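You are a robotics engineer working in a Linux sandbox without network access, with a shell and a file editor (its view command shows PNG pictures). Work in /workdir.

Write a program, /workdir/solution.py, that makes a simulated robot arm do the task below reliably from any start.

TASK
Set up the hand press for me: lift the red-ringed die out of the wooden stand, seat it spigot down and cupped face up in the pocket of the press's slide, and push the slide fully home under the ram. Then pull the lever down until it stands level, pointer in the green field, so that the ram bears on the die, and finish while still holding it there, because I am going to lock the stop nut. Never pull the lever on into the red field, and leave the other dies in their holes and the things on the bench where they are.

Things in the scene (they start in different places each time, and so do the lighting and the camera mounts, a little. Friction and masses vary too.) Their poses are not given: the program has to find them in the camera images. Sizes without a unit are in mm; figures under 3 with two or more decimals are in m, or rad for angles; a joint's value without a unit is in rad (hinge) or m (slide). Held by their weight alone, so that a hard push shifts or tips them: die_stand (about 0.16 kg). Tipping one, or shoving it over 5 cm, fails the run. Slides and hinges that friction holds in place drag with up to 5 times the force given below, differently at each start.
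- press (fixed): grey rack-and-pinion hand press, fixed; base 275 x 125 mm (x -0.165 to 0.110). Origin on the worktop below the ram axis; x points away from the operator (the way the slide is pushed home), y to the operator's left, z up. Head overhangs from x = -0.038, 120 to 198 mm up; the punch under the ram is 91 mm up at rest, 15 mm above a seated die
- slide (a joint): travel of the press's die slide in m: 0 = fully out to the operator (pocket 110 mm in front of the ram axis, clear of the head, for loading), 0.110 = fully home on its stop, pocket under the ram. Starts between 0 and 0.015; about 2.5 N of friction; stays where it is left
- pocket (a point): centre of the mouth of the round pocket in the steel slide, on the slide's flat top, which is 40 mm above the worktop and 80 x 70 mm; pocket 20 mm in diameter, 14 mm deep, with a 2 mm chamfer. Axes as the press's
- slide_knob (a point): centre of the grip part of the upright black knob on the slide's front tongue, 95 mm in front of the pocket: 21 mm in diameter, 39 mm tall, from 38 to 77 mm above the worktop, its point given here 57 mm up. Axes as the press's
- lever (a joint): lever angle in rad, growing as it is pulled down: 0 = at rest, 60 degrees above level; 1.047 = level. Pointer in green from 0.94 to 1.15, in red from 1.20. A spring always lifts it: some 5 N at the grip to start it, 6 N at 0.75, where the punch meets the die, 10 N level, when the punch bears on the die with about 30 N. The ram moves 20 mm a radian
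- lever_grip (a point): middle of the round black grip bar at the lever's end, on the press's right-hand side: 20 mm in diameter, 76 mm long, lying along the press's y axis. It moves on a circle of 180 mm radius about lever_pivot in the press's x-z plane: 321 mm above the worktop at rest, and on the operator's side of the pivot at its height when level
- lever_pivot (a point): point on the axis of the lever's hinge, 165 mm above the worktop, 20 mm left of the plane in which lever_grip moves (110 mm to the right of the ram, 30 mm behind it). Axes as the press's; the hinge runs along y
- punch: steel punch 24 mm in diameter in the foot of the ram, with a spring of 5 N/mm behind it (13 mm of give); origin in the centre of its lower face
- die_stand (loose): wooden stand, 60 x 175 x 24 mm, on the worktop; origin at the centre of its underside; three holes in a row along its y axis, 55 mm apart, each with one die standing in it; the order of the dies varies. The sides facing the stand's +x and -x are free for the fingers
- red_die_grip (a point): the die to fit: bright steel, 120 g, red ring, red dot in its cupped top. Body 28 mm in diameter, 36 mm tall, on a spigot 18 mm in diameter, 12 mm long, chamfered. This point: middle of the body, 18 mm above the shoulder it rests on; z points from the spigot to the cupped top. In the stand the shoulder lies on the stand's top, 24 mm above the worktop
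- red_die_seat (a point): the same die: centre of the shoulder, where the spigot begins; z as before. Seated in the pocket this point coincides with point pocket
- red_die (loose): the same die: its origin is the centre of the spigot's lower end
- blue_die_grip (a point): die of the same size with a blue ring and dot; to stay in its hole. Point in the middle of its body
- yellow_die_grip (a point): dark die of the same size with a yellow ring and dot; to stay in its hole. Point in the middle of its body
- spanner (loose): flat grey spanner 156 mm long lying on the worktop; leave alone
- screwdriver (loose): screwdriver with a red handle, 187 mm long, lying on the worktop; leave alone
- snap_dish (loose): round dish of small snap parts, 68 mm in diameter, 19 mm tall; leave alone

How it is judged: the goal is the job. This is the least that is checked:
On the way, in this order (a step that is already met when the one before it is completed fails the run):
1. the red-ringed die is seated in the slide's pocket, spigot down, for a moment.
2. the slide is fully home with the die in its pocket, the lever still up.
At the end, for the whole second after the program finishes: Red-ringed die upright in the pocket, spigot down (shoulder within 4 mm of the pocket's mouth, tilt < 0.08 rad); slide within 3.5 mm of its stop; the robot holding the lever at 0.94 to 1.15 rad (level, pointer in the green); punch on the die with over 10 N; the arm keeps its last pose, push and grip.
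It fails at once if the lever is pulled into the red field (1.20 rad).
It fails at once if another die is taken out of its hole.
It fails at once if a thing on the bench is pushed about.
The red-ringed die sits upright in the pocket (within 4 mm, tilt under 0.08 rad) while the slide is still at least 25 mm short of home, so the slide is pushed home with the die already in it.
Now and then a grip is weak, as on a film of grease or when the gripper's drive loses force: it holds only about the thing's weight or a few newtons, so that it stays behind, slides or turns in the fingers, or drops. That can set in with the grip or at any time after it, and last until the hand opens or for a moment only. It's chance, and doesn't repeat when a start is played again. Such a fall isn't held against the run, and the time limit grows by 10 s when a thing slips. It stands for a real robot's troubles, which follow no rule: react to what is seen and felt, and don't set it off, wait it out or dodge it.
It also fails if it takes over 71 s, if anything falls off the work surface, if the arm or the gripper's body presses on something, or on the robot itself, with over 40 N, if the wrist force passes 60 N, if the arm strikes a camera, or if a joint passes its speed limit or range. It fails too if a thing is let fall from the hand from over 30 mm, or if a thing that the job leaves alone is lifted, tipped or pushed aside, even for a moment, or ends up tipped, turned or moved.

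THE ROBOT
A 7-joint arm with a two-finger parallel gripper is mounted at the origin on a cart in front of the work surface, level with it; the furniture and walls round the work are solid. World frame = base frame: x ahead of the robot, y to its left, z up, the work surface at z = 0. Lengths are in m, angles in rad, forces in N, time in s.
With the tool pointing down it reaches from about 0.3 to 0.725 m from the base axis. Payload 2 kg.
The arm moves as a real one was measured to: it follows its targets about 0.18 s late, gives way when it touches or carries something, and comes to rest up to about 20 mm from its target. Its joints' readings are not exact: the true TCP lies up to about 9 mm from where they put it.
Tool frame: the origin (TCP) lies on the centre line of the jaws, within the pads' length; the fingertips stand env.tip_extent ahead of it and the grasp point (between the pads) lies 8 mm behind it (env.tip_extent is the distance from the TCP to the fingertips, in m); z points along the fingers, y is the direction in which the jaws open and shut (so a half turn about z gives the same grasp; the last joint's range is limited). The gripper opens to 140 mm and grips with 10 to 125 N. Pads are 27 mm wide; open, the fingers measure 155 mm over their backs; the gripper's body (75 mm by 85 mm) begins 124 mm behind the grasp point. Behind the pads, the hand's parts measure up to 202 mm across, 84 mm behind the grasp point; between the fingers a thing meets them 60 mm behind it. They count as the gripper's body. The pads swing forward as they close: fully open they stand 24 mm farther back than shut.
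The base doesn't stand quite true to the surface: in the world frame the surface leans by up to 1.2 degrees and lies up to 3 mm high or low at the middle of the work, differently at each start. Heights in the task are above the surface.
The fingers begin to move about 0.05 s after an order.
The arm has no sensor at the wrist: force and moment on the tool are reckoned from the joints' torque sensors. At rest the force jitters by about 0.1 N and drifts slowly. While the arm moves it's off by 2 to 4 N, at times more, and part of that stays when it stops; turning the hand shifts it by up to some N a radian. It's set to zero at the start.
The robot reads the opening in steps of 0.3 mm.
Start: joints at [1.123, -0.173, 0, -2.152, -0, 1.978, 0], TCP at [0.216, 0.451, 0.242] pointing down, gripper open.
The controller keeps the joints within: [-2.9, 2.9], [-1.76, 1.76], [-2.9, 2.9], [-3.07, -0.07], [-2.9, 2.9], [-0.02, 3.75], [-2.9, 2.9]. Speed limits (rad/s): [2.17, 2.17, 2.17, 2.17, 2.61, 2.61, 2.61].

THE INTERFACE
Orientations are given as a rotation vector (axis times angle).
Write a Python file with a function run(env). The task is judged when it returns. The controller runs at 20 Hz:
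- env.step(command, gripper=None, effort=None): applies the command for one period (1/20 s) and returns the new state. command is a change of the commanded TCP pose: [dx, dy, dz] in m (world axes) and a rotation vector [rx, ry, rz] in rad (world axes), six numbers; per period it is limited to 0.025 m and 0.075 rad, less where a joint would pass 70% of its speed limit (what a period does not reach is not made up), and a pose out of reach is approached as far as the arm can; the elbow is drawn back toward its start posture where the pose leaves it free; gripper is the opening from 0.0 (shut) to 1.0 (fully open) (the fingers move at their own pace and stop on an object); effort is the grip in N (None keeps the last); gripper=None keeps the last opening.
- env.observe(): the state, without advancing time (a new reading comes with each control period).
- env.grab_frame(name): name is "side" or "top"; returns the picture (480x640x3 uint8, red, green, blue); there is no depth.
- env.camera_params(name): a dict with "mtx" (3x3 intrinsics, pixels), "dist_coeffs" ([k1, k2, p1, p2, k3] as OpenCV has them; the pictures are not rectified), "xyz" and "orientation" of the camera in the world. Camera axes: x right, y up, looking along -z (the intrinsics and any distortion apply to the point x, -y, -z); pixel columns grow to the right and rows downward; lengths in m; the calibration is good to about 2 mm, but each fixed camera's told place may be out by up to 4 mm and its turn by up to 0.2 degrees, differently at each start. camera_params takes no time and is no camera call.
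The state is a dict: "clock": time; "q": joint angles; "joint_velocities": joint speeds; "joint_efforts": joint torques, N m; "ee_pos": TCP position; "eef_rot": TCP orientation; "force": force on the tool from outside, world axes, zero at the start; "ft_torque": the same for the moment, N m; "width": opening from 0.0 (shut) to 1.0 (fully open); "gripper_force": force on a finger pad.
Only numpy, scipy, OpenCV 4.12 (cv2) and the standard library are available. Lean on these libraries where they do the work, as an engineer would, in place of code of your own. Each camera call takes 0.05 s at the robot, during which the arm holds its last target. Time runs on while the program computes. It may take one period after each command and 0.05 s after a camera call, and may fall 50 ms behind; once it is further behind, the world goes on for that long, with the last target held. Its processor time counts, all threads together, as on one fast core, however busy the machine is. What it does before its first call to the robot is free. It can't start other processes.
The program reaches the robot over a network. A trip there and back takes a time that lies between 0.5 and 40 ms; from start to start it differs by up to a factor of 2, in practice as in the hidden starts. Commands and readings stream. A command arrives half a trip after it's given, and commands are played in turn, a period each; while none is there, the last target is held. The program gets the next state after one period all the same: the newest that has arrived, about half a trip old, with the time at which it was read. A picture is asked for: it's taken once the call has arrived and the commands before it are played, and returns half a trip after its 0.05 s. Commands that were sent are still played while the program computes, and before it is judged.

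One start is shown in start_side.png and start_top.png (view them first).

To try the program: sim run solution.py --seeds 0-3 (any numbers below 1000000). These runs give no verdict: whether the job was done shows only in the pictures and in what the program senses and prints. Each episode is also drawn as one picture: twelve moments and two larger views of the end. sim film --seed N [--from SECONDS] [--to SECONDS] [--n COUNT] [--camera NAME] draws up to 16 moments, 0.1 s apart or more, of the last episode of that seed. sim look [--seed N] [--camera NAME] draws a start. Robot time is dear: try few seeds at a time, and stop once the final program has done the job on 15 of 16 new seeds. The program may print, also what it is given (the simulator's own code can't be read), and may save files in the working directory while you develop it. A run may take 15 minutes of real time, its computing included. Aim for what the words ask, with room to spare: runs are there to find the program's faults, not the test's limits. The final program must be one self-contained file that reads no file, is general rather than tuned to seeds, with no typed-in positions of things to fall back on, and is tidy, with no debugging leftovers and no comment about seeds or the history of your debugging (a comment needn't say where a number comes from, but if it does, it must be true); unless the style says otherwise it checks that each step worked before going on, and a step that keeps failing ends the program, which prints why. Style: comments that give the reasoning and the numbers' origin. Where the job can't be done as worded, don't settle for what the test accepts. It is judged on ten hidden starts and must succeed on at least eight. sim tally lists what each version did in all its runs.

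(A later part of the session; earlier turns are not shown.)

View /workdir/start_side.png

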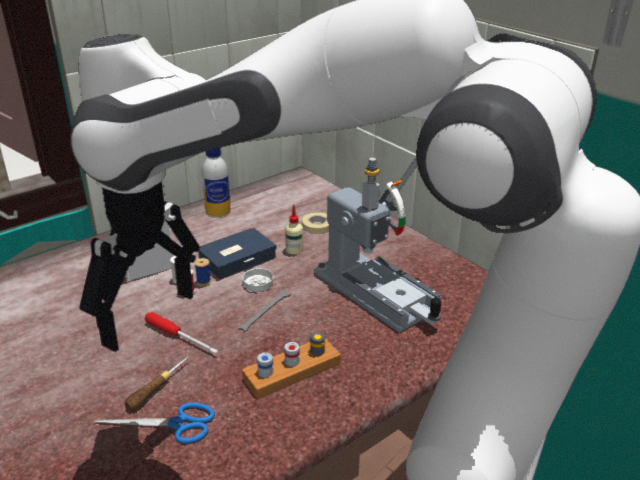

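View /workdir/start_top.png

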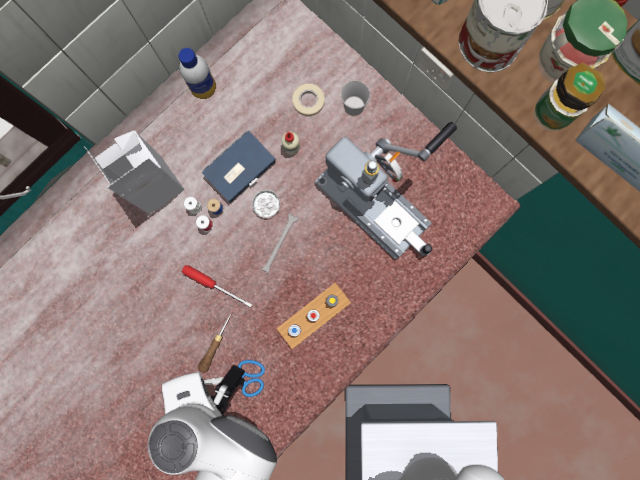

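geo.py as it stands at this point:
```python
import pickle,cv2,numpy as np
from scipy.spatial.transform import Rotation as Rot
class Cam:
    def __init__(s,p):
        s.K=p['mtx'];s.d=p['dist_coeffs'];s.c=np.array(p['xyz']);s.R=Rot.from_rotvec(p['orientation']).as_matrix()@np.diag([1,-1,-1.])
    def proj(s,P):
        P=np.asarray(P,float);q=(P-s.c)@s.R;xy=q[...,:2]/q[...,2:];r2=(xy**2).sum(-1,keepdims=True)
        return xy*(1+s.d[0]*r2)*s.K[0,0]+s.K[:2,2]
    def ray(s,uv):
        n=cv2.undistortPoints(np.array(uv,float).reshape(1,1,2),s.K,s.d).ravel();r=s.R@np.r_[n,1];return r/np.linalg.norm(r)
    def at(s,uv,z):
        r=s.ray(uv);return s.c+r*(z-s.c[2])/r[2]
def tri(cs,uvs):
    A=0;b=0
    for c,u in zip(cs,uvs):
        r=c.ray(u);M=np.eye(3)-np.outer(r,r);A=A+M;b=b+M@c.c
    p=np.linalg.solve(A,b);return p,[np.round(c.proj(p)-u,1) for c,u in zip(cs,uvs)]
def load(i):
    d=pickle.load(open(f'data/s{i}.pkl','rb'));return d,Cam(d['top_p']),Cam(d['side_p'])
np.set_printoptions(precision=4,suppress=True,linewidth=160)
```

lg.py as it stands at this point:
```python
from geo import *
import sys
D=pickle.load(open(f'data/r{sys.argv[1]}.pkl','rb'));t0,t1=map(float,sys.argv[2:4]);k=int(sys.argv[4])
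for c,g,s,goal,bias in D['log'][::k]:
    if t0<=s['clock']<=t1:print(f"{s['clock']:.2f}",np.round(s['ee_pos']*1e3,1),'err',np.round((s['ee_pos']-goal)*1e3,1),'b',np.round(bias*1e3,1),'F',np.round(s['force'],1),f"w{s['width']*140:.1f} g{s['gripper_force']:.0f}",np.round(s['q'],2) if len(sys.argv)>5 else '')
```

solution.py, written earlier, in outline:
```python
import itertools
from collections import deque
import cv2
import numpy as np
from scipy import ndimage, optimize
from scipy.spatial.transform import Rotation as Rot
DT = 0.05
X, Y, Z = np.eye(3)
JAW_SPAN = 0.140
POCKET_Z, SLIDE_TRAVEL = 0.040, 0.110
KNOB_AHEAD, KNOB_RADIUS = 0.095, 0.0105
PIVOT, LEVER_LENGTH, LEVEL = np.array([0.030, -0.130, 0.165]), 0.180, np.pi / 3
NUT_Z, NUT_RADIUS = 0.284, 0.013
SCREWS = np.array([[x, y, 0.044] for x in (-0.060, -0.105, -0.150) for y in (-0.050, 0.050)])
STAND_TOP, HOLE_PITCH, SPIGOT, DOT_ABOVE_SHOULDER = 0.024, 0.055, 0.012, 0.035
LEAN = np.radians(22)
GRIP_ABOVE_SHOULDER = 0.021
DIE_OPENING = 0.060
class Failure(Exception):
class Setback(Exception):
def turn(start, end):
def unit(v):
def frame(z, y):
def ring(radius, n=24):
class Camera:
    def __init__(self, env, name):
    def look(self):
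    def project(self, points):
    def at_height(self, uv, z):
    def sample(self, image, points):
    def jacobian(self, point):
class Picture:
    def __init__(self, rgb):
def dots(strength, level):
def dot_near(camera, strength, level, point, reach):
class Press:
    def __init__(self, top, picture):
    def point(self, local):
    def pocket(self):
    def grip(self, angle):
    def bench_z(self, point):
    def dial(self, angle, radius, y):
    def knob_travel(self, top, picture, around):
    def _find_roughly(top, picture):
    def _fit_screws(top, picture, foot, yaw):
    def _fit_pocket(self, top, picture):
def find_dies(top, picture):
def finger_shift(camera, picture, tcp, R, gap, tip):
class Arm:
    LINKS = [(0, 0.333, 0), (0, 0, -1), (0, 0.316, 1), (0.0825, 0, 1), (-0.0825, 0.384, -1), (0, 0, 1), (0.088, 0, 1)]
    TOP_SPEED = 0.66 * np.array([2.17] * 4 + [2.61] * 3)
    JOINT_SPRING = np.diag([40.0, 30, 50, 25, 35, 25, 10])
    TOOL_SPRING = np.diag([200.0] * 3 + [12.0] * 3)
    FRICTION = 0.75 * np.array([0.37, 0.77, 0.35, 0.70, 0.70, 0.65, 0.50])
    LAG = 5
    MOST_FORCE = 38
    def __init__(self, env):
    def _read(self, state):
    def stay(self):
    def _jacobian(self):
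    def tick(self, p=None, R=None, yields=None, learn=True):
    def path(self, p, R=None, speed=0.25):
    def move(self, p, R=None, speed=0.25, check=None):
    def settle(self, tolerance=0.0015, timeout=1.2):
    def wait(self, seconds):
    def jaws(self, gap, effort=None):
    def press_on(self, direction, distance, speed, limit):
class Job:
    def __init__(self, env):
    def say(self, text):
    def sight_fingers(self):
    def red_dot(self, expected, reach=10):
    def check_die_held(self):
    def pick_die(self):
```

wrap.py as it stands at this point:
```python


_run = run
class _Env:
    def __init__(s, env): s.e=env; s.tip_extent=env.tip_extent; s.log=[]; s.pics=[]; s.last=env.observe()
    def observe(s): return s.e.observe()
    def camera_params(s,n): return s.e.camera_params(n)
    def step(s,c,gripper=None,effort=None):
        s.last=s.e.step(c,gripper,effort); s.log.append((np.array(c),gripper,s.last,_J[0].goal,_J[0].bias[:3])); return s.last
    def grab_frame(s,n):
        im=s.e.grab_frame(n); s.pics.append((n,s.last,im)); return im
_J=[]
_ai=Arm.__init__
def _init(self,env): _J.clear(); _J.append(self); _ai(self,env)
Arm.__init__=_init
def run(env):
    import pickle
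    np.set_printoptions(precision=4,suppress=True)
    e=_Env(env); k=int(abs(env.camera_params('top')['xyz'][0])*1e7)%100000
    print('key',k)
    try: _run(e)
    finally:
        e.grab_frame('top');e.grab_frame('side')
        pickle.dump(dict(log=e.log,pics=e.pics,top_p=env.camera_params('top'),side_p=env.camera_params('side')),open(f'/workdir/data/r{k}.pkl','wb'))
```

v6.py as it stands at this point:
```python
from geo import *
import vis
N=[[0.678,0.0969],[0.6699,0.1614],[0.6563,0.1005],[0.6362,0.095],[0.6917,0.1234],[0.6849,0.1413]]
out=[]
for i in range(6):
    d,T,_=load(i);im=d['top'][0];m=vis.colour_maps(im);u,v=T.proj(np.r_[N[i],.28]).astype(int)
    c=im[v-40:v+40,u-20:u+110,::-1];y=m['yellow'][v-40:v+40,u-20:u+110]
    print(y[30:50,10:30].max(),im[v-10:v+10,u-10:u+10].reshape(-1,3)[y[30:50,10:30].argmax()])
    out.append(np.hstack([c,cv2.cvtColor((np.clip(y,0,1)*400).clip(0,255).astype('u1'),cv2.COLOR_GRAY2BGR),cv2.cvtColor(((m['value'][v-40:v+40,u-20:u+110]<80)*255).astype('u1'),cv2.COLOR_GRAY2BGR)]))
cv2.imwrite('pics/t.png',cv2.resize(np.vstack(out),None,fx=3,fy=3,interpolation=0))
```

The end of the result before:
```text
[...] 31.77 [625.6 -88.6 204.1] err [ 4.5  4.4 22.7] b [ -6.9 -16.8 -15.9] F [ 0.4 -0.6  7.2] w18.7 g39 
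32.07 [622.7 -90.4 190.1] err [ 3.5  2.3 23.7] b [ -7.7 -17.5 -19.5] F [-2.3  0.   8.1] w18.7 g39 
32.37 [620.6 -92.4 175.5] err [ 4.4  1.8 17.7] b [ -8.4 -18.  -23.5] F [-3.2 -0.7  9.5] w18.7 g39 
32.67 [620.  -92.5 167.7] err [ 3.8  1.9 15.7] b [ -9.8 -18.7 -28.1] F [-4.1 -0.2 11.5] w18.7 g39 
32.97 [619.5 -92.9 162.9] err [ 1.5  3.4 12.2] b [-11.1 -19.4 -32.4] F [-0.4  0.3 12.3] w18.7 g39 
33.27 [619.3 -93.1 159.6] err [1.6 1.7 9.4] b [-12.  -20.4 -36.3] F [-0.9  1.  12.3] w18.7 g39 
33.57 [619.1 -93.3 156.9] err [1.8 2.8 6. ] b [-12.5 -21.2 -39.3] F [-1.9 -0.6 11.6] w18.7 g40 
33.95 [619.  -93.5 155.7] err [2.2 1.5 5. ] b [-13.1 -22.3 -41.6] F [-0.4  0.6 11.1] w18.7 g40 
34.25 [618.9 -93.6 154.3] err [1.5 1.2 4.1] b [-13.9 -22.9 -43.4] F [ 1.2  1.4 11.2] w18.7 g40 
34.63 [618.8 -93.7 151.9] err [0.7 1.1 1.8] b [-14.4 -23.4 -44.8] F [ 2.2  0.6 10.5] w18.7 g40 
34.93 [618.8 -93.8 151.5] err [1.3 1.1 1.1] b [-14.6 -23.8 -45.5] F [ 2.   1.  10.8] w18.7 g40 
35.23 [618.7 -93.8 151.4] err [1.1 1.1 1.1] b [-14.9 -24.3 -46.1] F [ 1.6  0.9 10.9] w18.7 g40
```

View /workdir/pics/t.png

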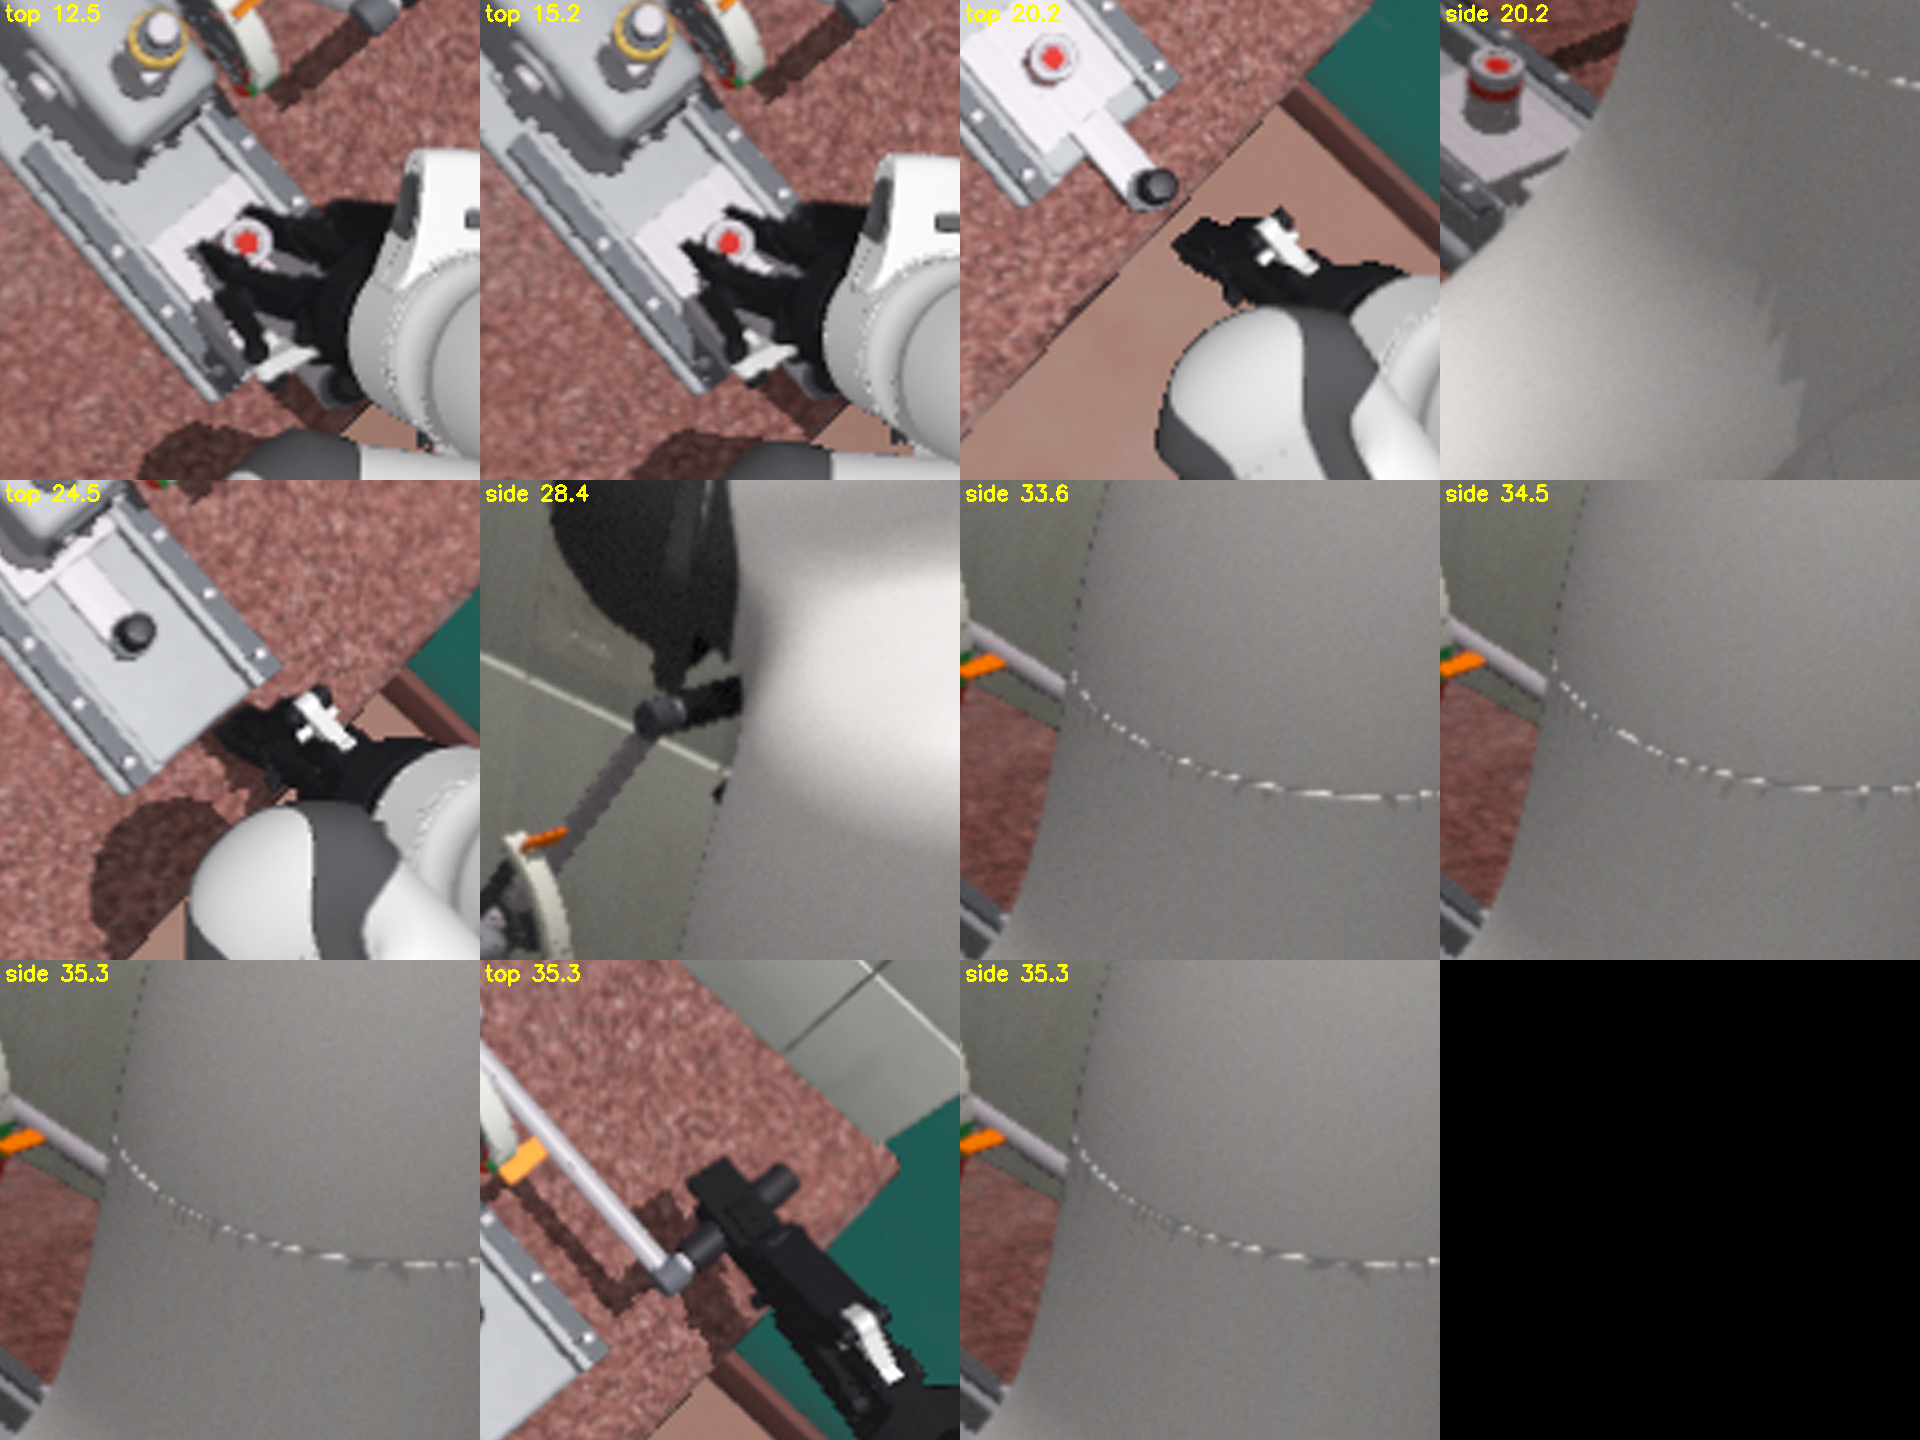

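```bash
cd /workdir; cat > weak.py <<'E'
import pickle,glob,os,sys,numpy as np
fs=sorted(glob.glob('data/r*.pkl'),key=os.path.getmtime)[-int(sys.argv[1]):]
for f in fs:
    L=pickle.load(open(f,'rb'))['log'];o=[];last=None
    for c,g,s,*_ in L:
        if g==0 and s['width']>.05:
            k=s['gripper_force']
            if last is None or abs(k-last)>8:o.append(f"{s['clock']:.1f}:{k:.0f}N/{s['width']*140:.0f}");last=k
    print(f,' '.join(o))
E
python3 weak.py 5
cat > inj.py <<'E'

_step=_Env.step
def _s(s,c,gripper=None,effort=None):
    st=s.last
    if not hasattr(s,'t0') and st['gripper_force']>30 and st['width']>.16: s.t0=st['clock']; s.td=DROPS.get(int(abs(s.e.camera_params('top')['xyz'][0])*1e7)%100000); 
    if hasattr(s,'t0'):
        if s.td is None: s.td=np.random.default_rng(int(abs(s.e.camera_params('top')['xyz'][1])*1e7)).uniform(*SPAN); print('drop at',round(s.td,2))
        if s.td<st['clock']-s.t0<s.td+.3: gripper=31/140
    return _step(s,c,gripper,effort)
_Env.step=_s
DROPS={}; SPAN=(0.7,6.5)
E
cat > tail.py <<'E'

def _run(env):
    job=Job(env)
    try:
        job.pick_die(); job.seat_die()
    except Setback as w:
        job.say(w)
    a=job.arm; a.opening=.45
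    a.move(a.goal+[0,0,.08]); a.move(*job.home); a.wait(.3)
E
cat solution.py wrap.py inj.py tail.py > dev.py; sim run dev.py --seeds 10-17 | grep -v -e offset -e knob -e shifts -e printed
```

```text
data/r81365.pkl 7.9:0N/60 8.1:60N/25 18.5:0N/50 30.0:10N/24 30.0:30N/19
data/r46338.pkl 6.1:0N/60 6.3:60N/25 18.4:0N/50 27.5:40N/19
data/r91956.pkl 6.7:0N/60 6.9:59N/25 18.5:0N/50 27.9:40N/19
data/r98249.pkl 6.7:0N/60 6.9:59N/25 8.4:33N/26 8.4:24N/27 14.9:61N/25 19.1:0N/50 28.8:40N/19
data/r90351.pkl 7.1:0N/60 7.3:60N/25 19.6:0N/50 29.0:39N/19
seed 10: ran (17.82 s, 0.08 s of it while the program computed)
  peaks (forces smoothed over 0.04 s; joint_speed as a share of its limit): {'wrist_N': 3.91, 'joint_speed': 0.73}
    key 86481
    drop at 5.33
      6.3 s  gripped 0.0248 [0.0001 0.0012 0.0009]
    aim [ 0.0016 -0.0018  0.    ]
     12.0 s  the die is no longer between the fingers
seed 11: stopped at 17.25 s: the program stopped with an error, or used up its computing time (17.25 s, 0.07 s of it while the program computed)
  peaks (forces smoothed over 0.04 s; joint_speed as a share of its limit): {'wrist_N': 7.97, 'joint_speed': 0.71}
    Traceback (most recent call last):
      File "/workdir/dev.py", line 606, in run
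        try: _run(e)
             ~~~~^^^
      File "/workdir/dev.py", line 625, in _run
        job.pick_die(); job.seat_die()
                        ~~~~~~~~~~~~^^
      File "/workdir/dev.py", line 483, in seat_die
        raise Failure("the die's spigot does not go into the pocket")
    program.Failure: the die's spigot does not go into the pocket
    key 58584
    drop at 5.57
      6.1 s  gripped 0.0248 [0.001  0.0004 0.0003]
    aim [-0.0008 -0.0015 -0.    ]
     12.3 s  touch 0.0191 [ 0.0016 -0.0012 -0.    ]
     14.6 s  touch 0.0120 [ 0.0022 -0.0012 -0.    ]
     17.0 s  touch 0.0119 [ 0.0021 -0.0012 -0.    ]
seed 12: ran (13.56 s, 0.07 s of it while the program computed)
  peaks (forces smoothed over 0.04 s; joint_speed as a share of its limit): {'wrist_N': 3.7, 'joint_speed': 0.36}
    key 10740
    drop at 1.11
      6.2 s  gripped 0.0251 [0.0005 0.0005 0.0002]
      7.7 s  the die is no longer between the fingers
seed 13: ran (14.3 s)
  peaks (forces smoothed over 0.04 s; joint_speed as a share of its limit): {'wrist_N': 3.5, 'joint_speed': 0.32}
    key 66547
    drop at 0.92
      7.1 s  gripped 0.0251 [0.0014 0.     0.0008]
      8.4 s  the die is no longer between the fingers
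seed 14: ran (15.94 s, 0.18 s of it while the program computed)
  peaks (forces smoothed over 0.04 s; joint_speed as a share of its limit): {'wrist_N': 3.18, 'joint_speed': 0.72}
    key 17127
    drop at 3.52
      6.3 s  gripped 0.0248 [0.0009 0.0017 0.0004]
     10.2 s  the die is no longer between the fingers
seed 15: ran (14.86 s, 0.06 s of it while the program computed)
  peaks (forces smoothed over 0.04 s; joint_speed as a share of its limit): {'wrist_N': 3.66, 'joint_speed': 0.46}
    key 25094
    drop at 2.15
      7.3 s  gripped 0.0248 [0.0013 0.0008 0.0009]
      9.9 s  the die is no longer between the fingers
seed 16: ran (15.66 s, 0.08 s of it while the program computed)
  peaks (forces smoothed over 0.04 s; joint_speed as a share of its limit): {'wrist_N': 3.63, 'joint_speed': 0.35}
    key 90219
    drop at 1.87
      7.6 s  gripped 0.0248 [-0.      0.0017  0.0009]
      9.8 s  the die is no longer between the fingers
seed 17: ran (19.94 s, 0.09 s of it while the program computed)
  peaks (forces smoothed over 0.04 s; joint_speed as a share of its limit): {'wrist_N': 7.41, 'joint_speed': 0.72}
    key 6532
    drop at 6.12
      7.0 s  gripped 0.0248 [0.0016 0.0007 0.0009]
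    aim [-0.0011 -0.0038  0.    ]
     14.0 s  the die is not to be seen in the hand
seed 10 drawn, picture: /workdir/pics/film_21_10.png
seed 11 drawn, picture: /workdir/pics/film_21_11.png
seed 12 drawn, picture: /workdir/pics/film_21_12.png
seed 13 drawn, picture: /workdir/pics/film_21_13.png
seed 14 drawn, picture: /workdir/pics/film_21_14.png
seed 15 drawn, picture: /workdir/pics/film_21_15.png
seed 16 drawn, picture: /workdir/pics/film_21_16.png
seed 17 drawn, picture: /workdir/pics/film_21_17.png
8 run
```

```bash
cd /workdir; mkdir -p data/drop; for k in 86481 58584 10740 66547 17127 25094 90219 6532; do cp data/r$k.pkl data/drop/; done; cat > v9.py <<'E'
from geo import *
import sys
o=[]
for k in sys.argv[1:]:
    D=pickle.load(open(f'data/r{k}.pkl','rb'));r=[]
    for (n,s,im) in D['pics'][-2:]:
        u,v=Cam(D[n+'_p']).proj([.52,.16,.03]);z=2.4
        a=cv2.warpAffine(im[...,::-1].copy(),np.array([[z,0,270-z*u],[0,z,220-z*v]]),(540,440),flags=cv2.INTER_CUBIC);cv2.putText(a,k,(5,20),0,.7,(0,255,255),2);r.append(a)
    o.append(np.hstack(r))
if len(o)%2:o.append(o[0]*0)
cv2.imwrite('pics/t.png',np.vstack([np.hstack(o[i:i+2]) for i in range(0,len(o),2)]))
E
python3 v9.py 86481 58584 10740 66547 17127 25094 90219 6532; python3 lg.py 58584 11 13 2
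```

View /workdir/pics/t.png

```text
11.00 [557.8  70.5  96.4] err [-0.   1.9  6.9] b [ 7.  -1.9  5.8] F [-1.7 -1.7 -1. ] w24.8 g60 
11.10 [557.6  72.2  94.8] err [-0.1  4.1  8.9] b [ 7.1 -2.1  5.8] F [-1.8 -0.6 -1.8] w24.8 g60 
11.20 [557.3  72.1  91.6] err [-0.3  4.1  7.1] b [ 7.2 -2.4  5.6] F [-1.5 -1.2 -1.7] w24.8 g60 
11.30 [556.8  70.2  87.5] err [-0.7  2.3  2.9] b [ 7.2 -2.8  5.4] F [-1.2 -0.2 -1.3] w24.8 g60 
11.40 [555.7  67.9  83.8] err [-1.8 -0.1 -0.7] b [ 7.4 -3.   5.2] F [-1.6 -0.9 -3.3] w24.8 g60 
11.50 [555.2  66.8  82.2] err [-2.4 -1.2  0.2] b [ 7.7 -2.9  5.2] F [-1.  -1.7 -2. ] w24.8 g60 
11.60 [556.   67.5  82.3] err [-1.6 -0.4  2.8] b [ 8.  -2.8  5.2] F [-1.7 -1.1 -2. ] w24.8 g60 
11.70 [557.1  69.4  82.2] err [-0.5  1.5  5.1] b [ 8.1 -2.8  5.2] F [-2.3 -1.3  0.2] w31.0 g0 
11.80 [558.7  70.1  81.9] err [1.1 2.2 7.4] b [ 8.1 -3.   5.2] F [-2.3 -0.3  1. ] w31.0 g0 
11.90 [558.6  69.8  80.2] err [1.  2.  8.2] b [ 8.  -3.3  5.2] F [-1.6 -0.3 -0.2] w31.0 g0 
12.00 [559.9  68.6  80. ] err [ 2.2  0.8 10.5] b [ 7.9 -3.5  5.2] F [-1.7  0.1  1.5] w23.4 g61 
12.10 [559.8  68.5  79.7] err [ 2.1  0.7 12.6] b [ 7.6 -3.6  5.2] F [-4.4 -0.4  6.8] w23.4 g62 
12.20 [559.8  68.5  79.7] err [ 0. -0. -0.] b [ 7.4 -3.   5.2] F [-4.7 -1.4  8.2] w23.4 g62 
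12.30 [560.   68.5  80. ] err [ 0.3 -0.   0.3] b [ 7.4 -3.   5.2] F [-2.3 -0.5 -0.8] w23.4 g61 
12.47 [560.1  68.9  80.1] err [0.3 0.5 0.1] b [ 7.4 -3.   5.2] F [-1.6 -0.6 -1.4] w23.4 g61 
12.57 [560.1  68.8  80.1] err [ 0.4  0.5 -2.7] b [ 7.3 -3.1  5.2] F [-1.1 -0.7 -1.8] w23.4 g61 
12.68 [560.1  68.1  80.1] err [ 0.6  0.2 -6.8] b [ 7.3 -3.1  5.1] F [-2.1 -0.4 -3.3] w23.4 g61 
12.78 [559.8  67.6  80.3] err [  0.4  -0.  -10.2] b [ 7.2 -3.   5.2] F [-1.7 -0.5 -2.4] w23.4 g61 
12.88 [559.6  67.5  82.1] err [ 0.3  0.  -9.9] b [ 7.2 -3.   5.5] F [-1.9  1.4 -2.7] w23.4 g61 
12.97 [559.9  67.7  85.5] err [ 0.6  0.2 -6.5] b [ 7.2 -2.9  6.1] F [-1.8  0.7 -4. ] w23.4 g61
```

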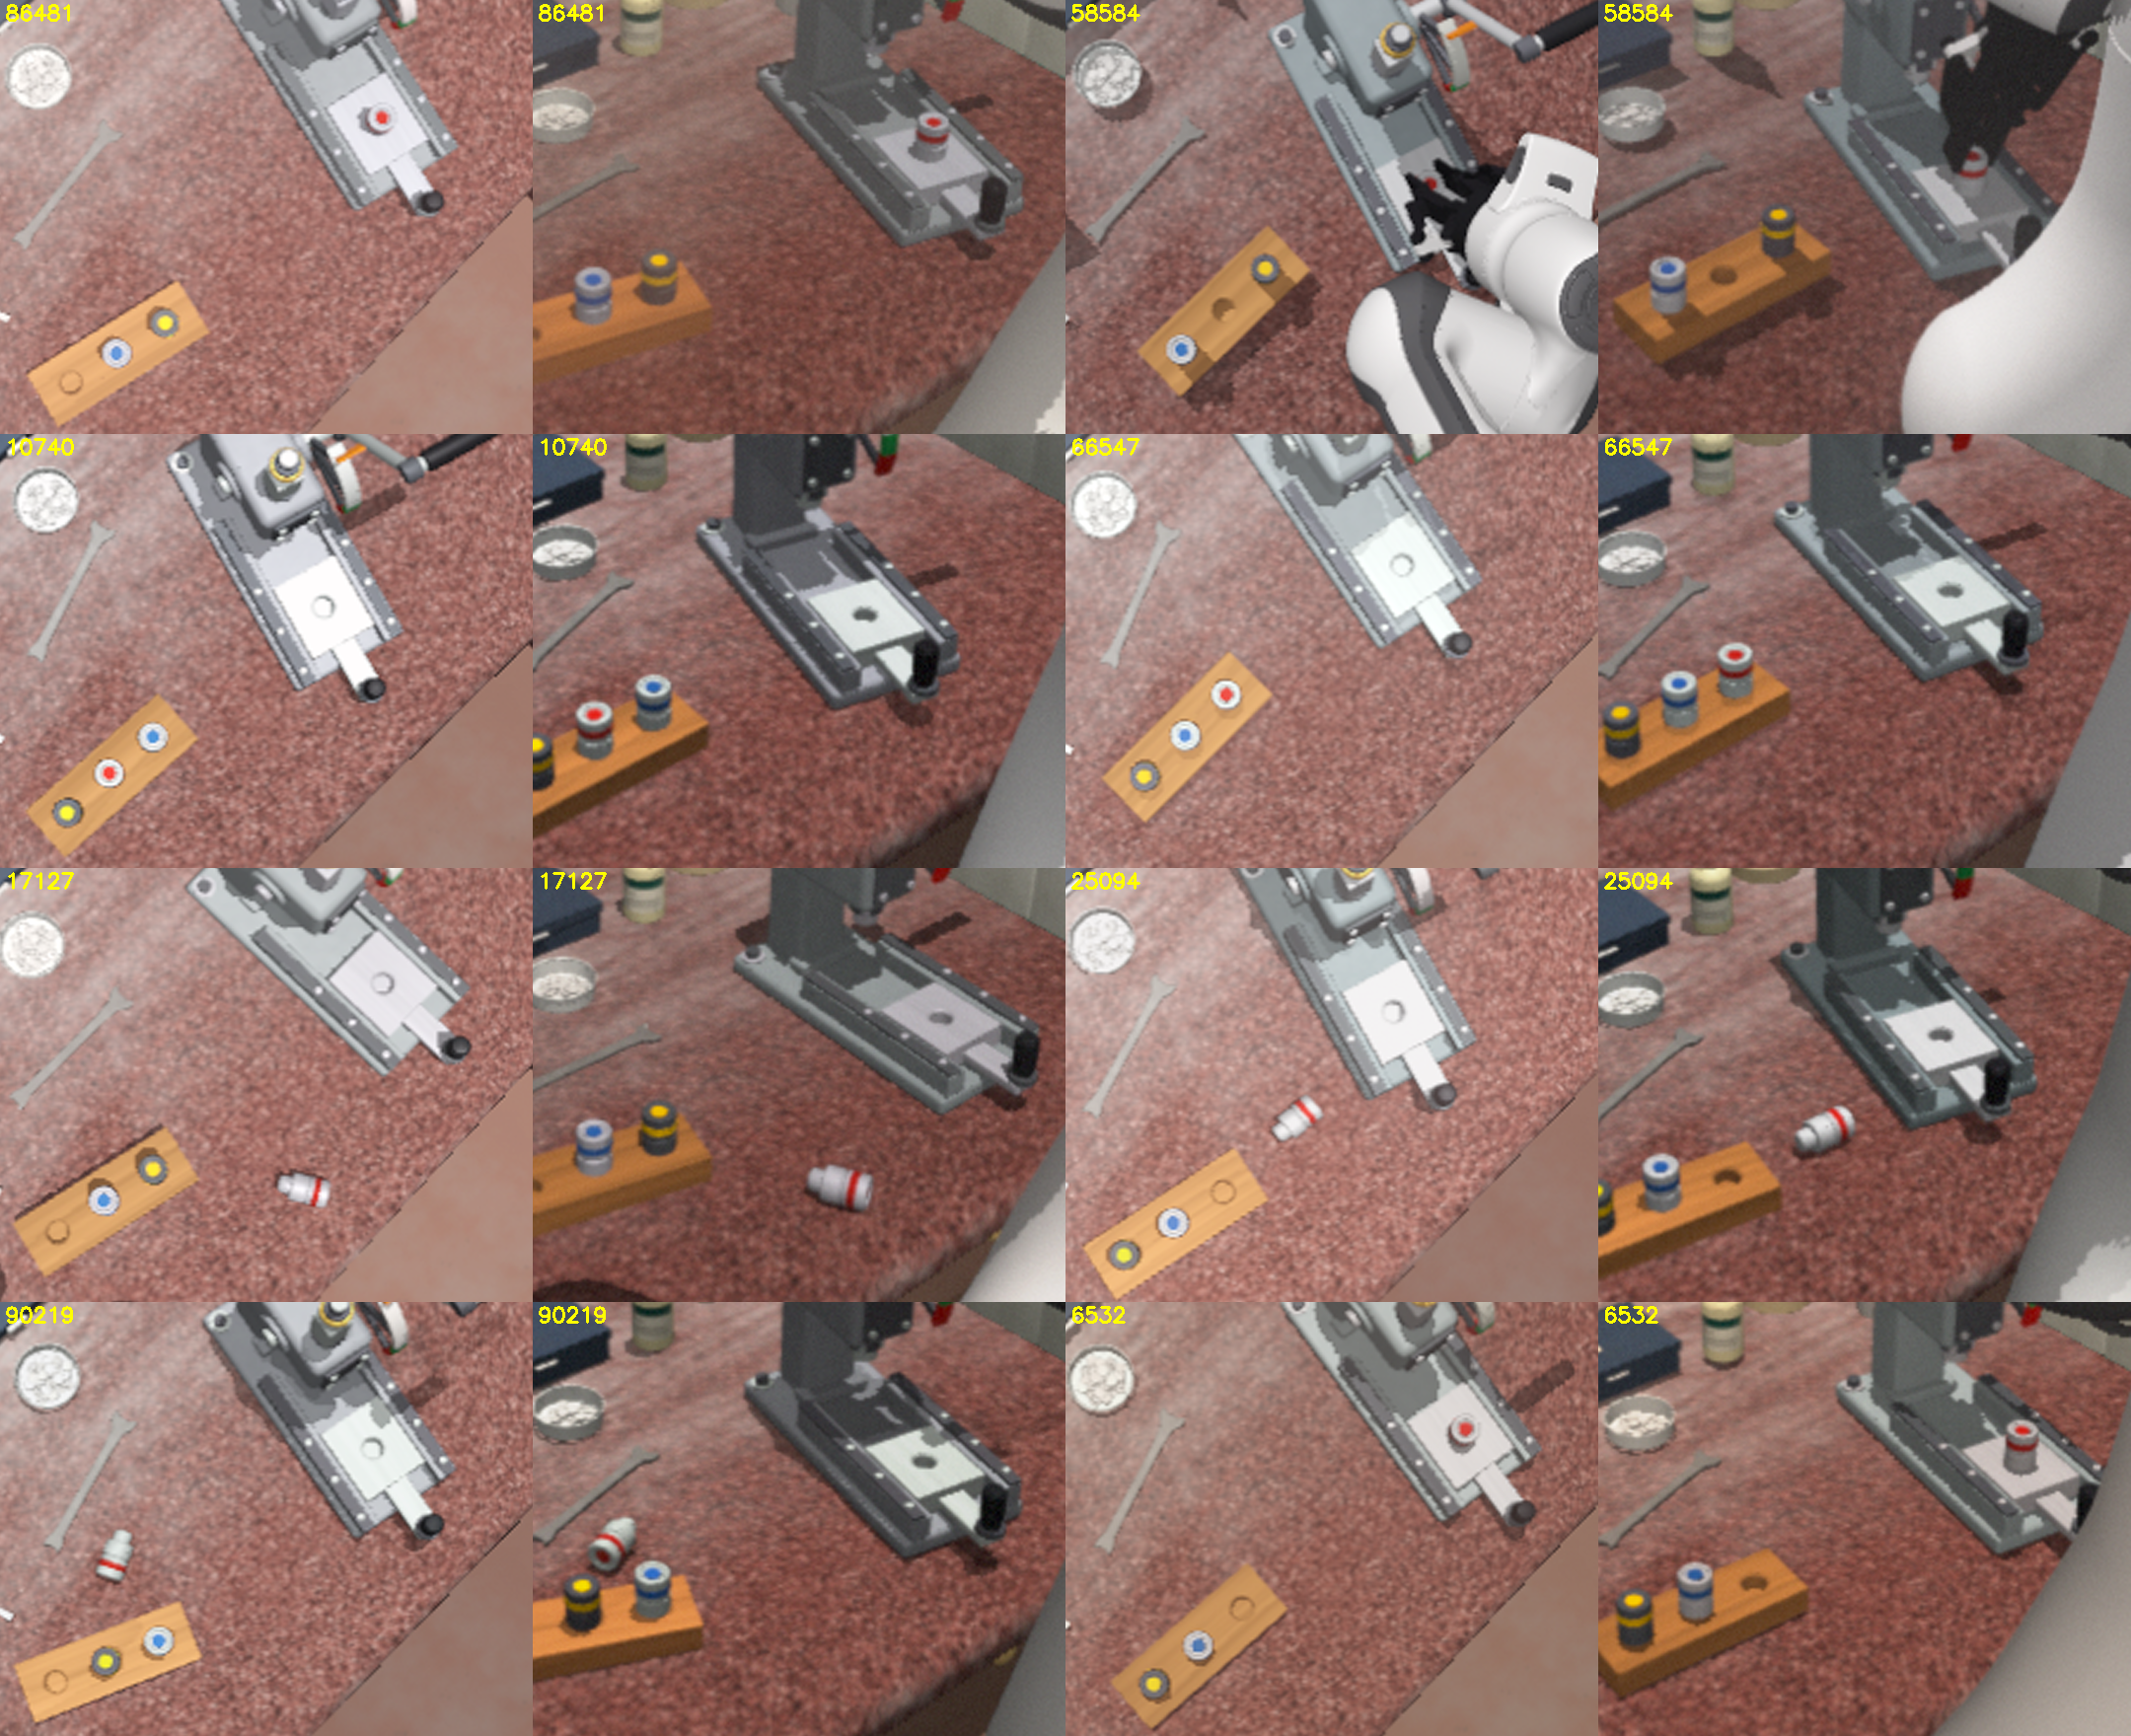

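```bash
cd /workdir; cat > v10.py <<'E'
from geo import *
import solution as S
o=[]
for k in(17127,25094,90219):
    D=pickle.load(open(f'data/drop/r{k}.pkl','rb'));T=Cam(D['top_p']);a=S.Picture(D['pics'][0][2]);im=D['pics'][-2][2];b=S.Picture(im)
    m=(b.red>.5)&(a.red<.42);n,l,st,c=cv2.connectedComponentsWithStats(m.astype('u1'));print(st[1:][st[1:,4]>3]);i=1+st[1:,4].argmax();p=T.at(c[i],.024)
    y,x=np.nonzero(l==i);P=np.array([T.at(u,.02) for u in zip(x,y)]);v=np.linalg.svd(P-P.mean(0))[2]
    gx,gy=np.meshgrid(np.arange(-.05,.05,.0002),np.arange(-.025,.025,.0002));uv=T.proj(p+gx[...,None]*v[1]+gy[...,None]*v[0]).astype('f4')
    r=cv2.remap(im[...,::-1].copy(),uv,None,cv2.INTER_CUBIC)
    for j in range(0,500,50):cv2.line(r,(j,0),(j,30),(0,255,0))
    f=lambda m:cv2.cvtColor(cv2.remap((m*255).clip(0,255).astype('u1'),uv,None,1),8)
    o.append(np.hstack([r,f(b.red),f(b.saturation)]))
cv2.imwrite('pics/t.png',np.vstack(o))
E
python3 v10.py
```

View /workdir/pics/t.png

```text
[[383 310   4  12  23]]
[[350 270   8  10  20]]
[[291 277  11   6  22]]
```

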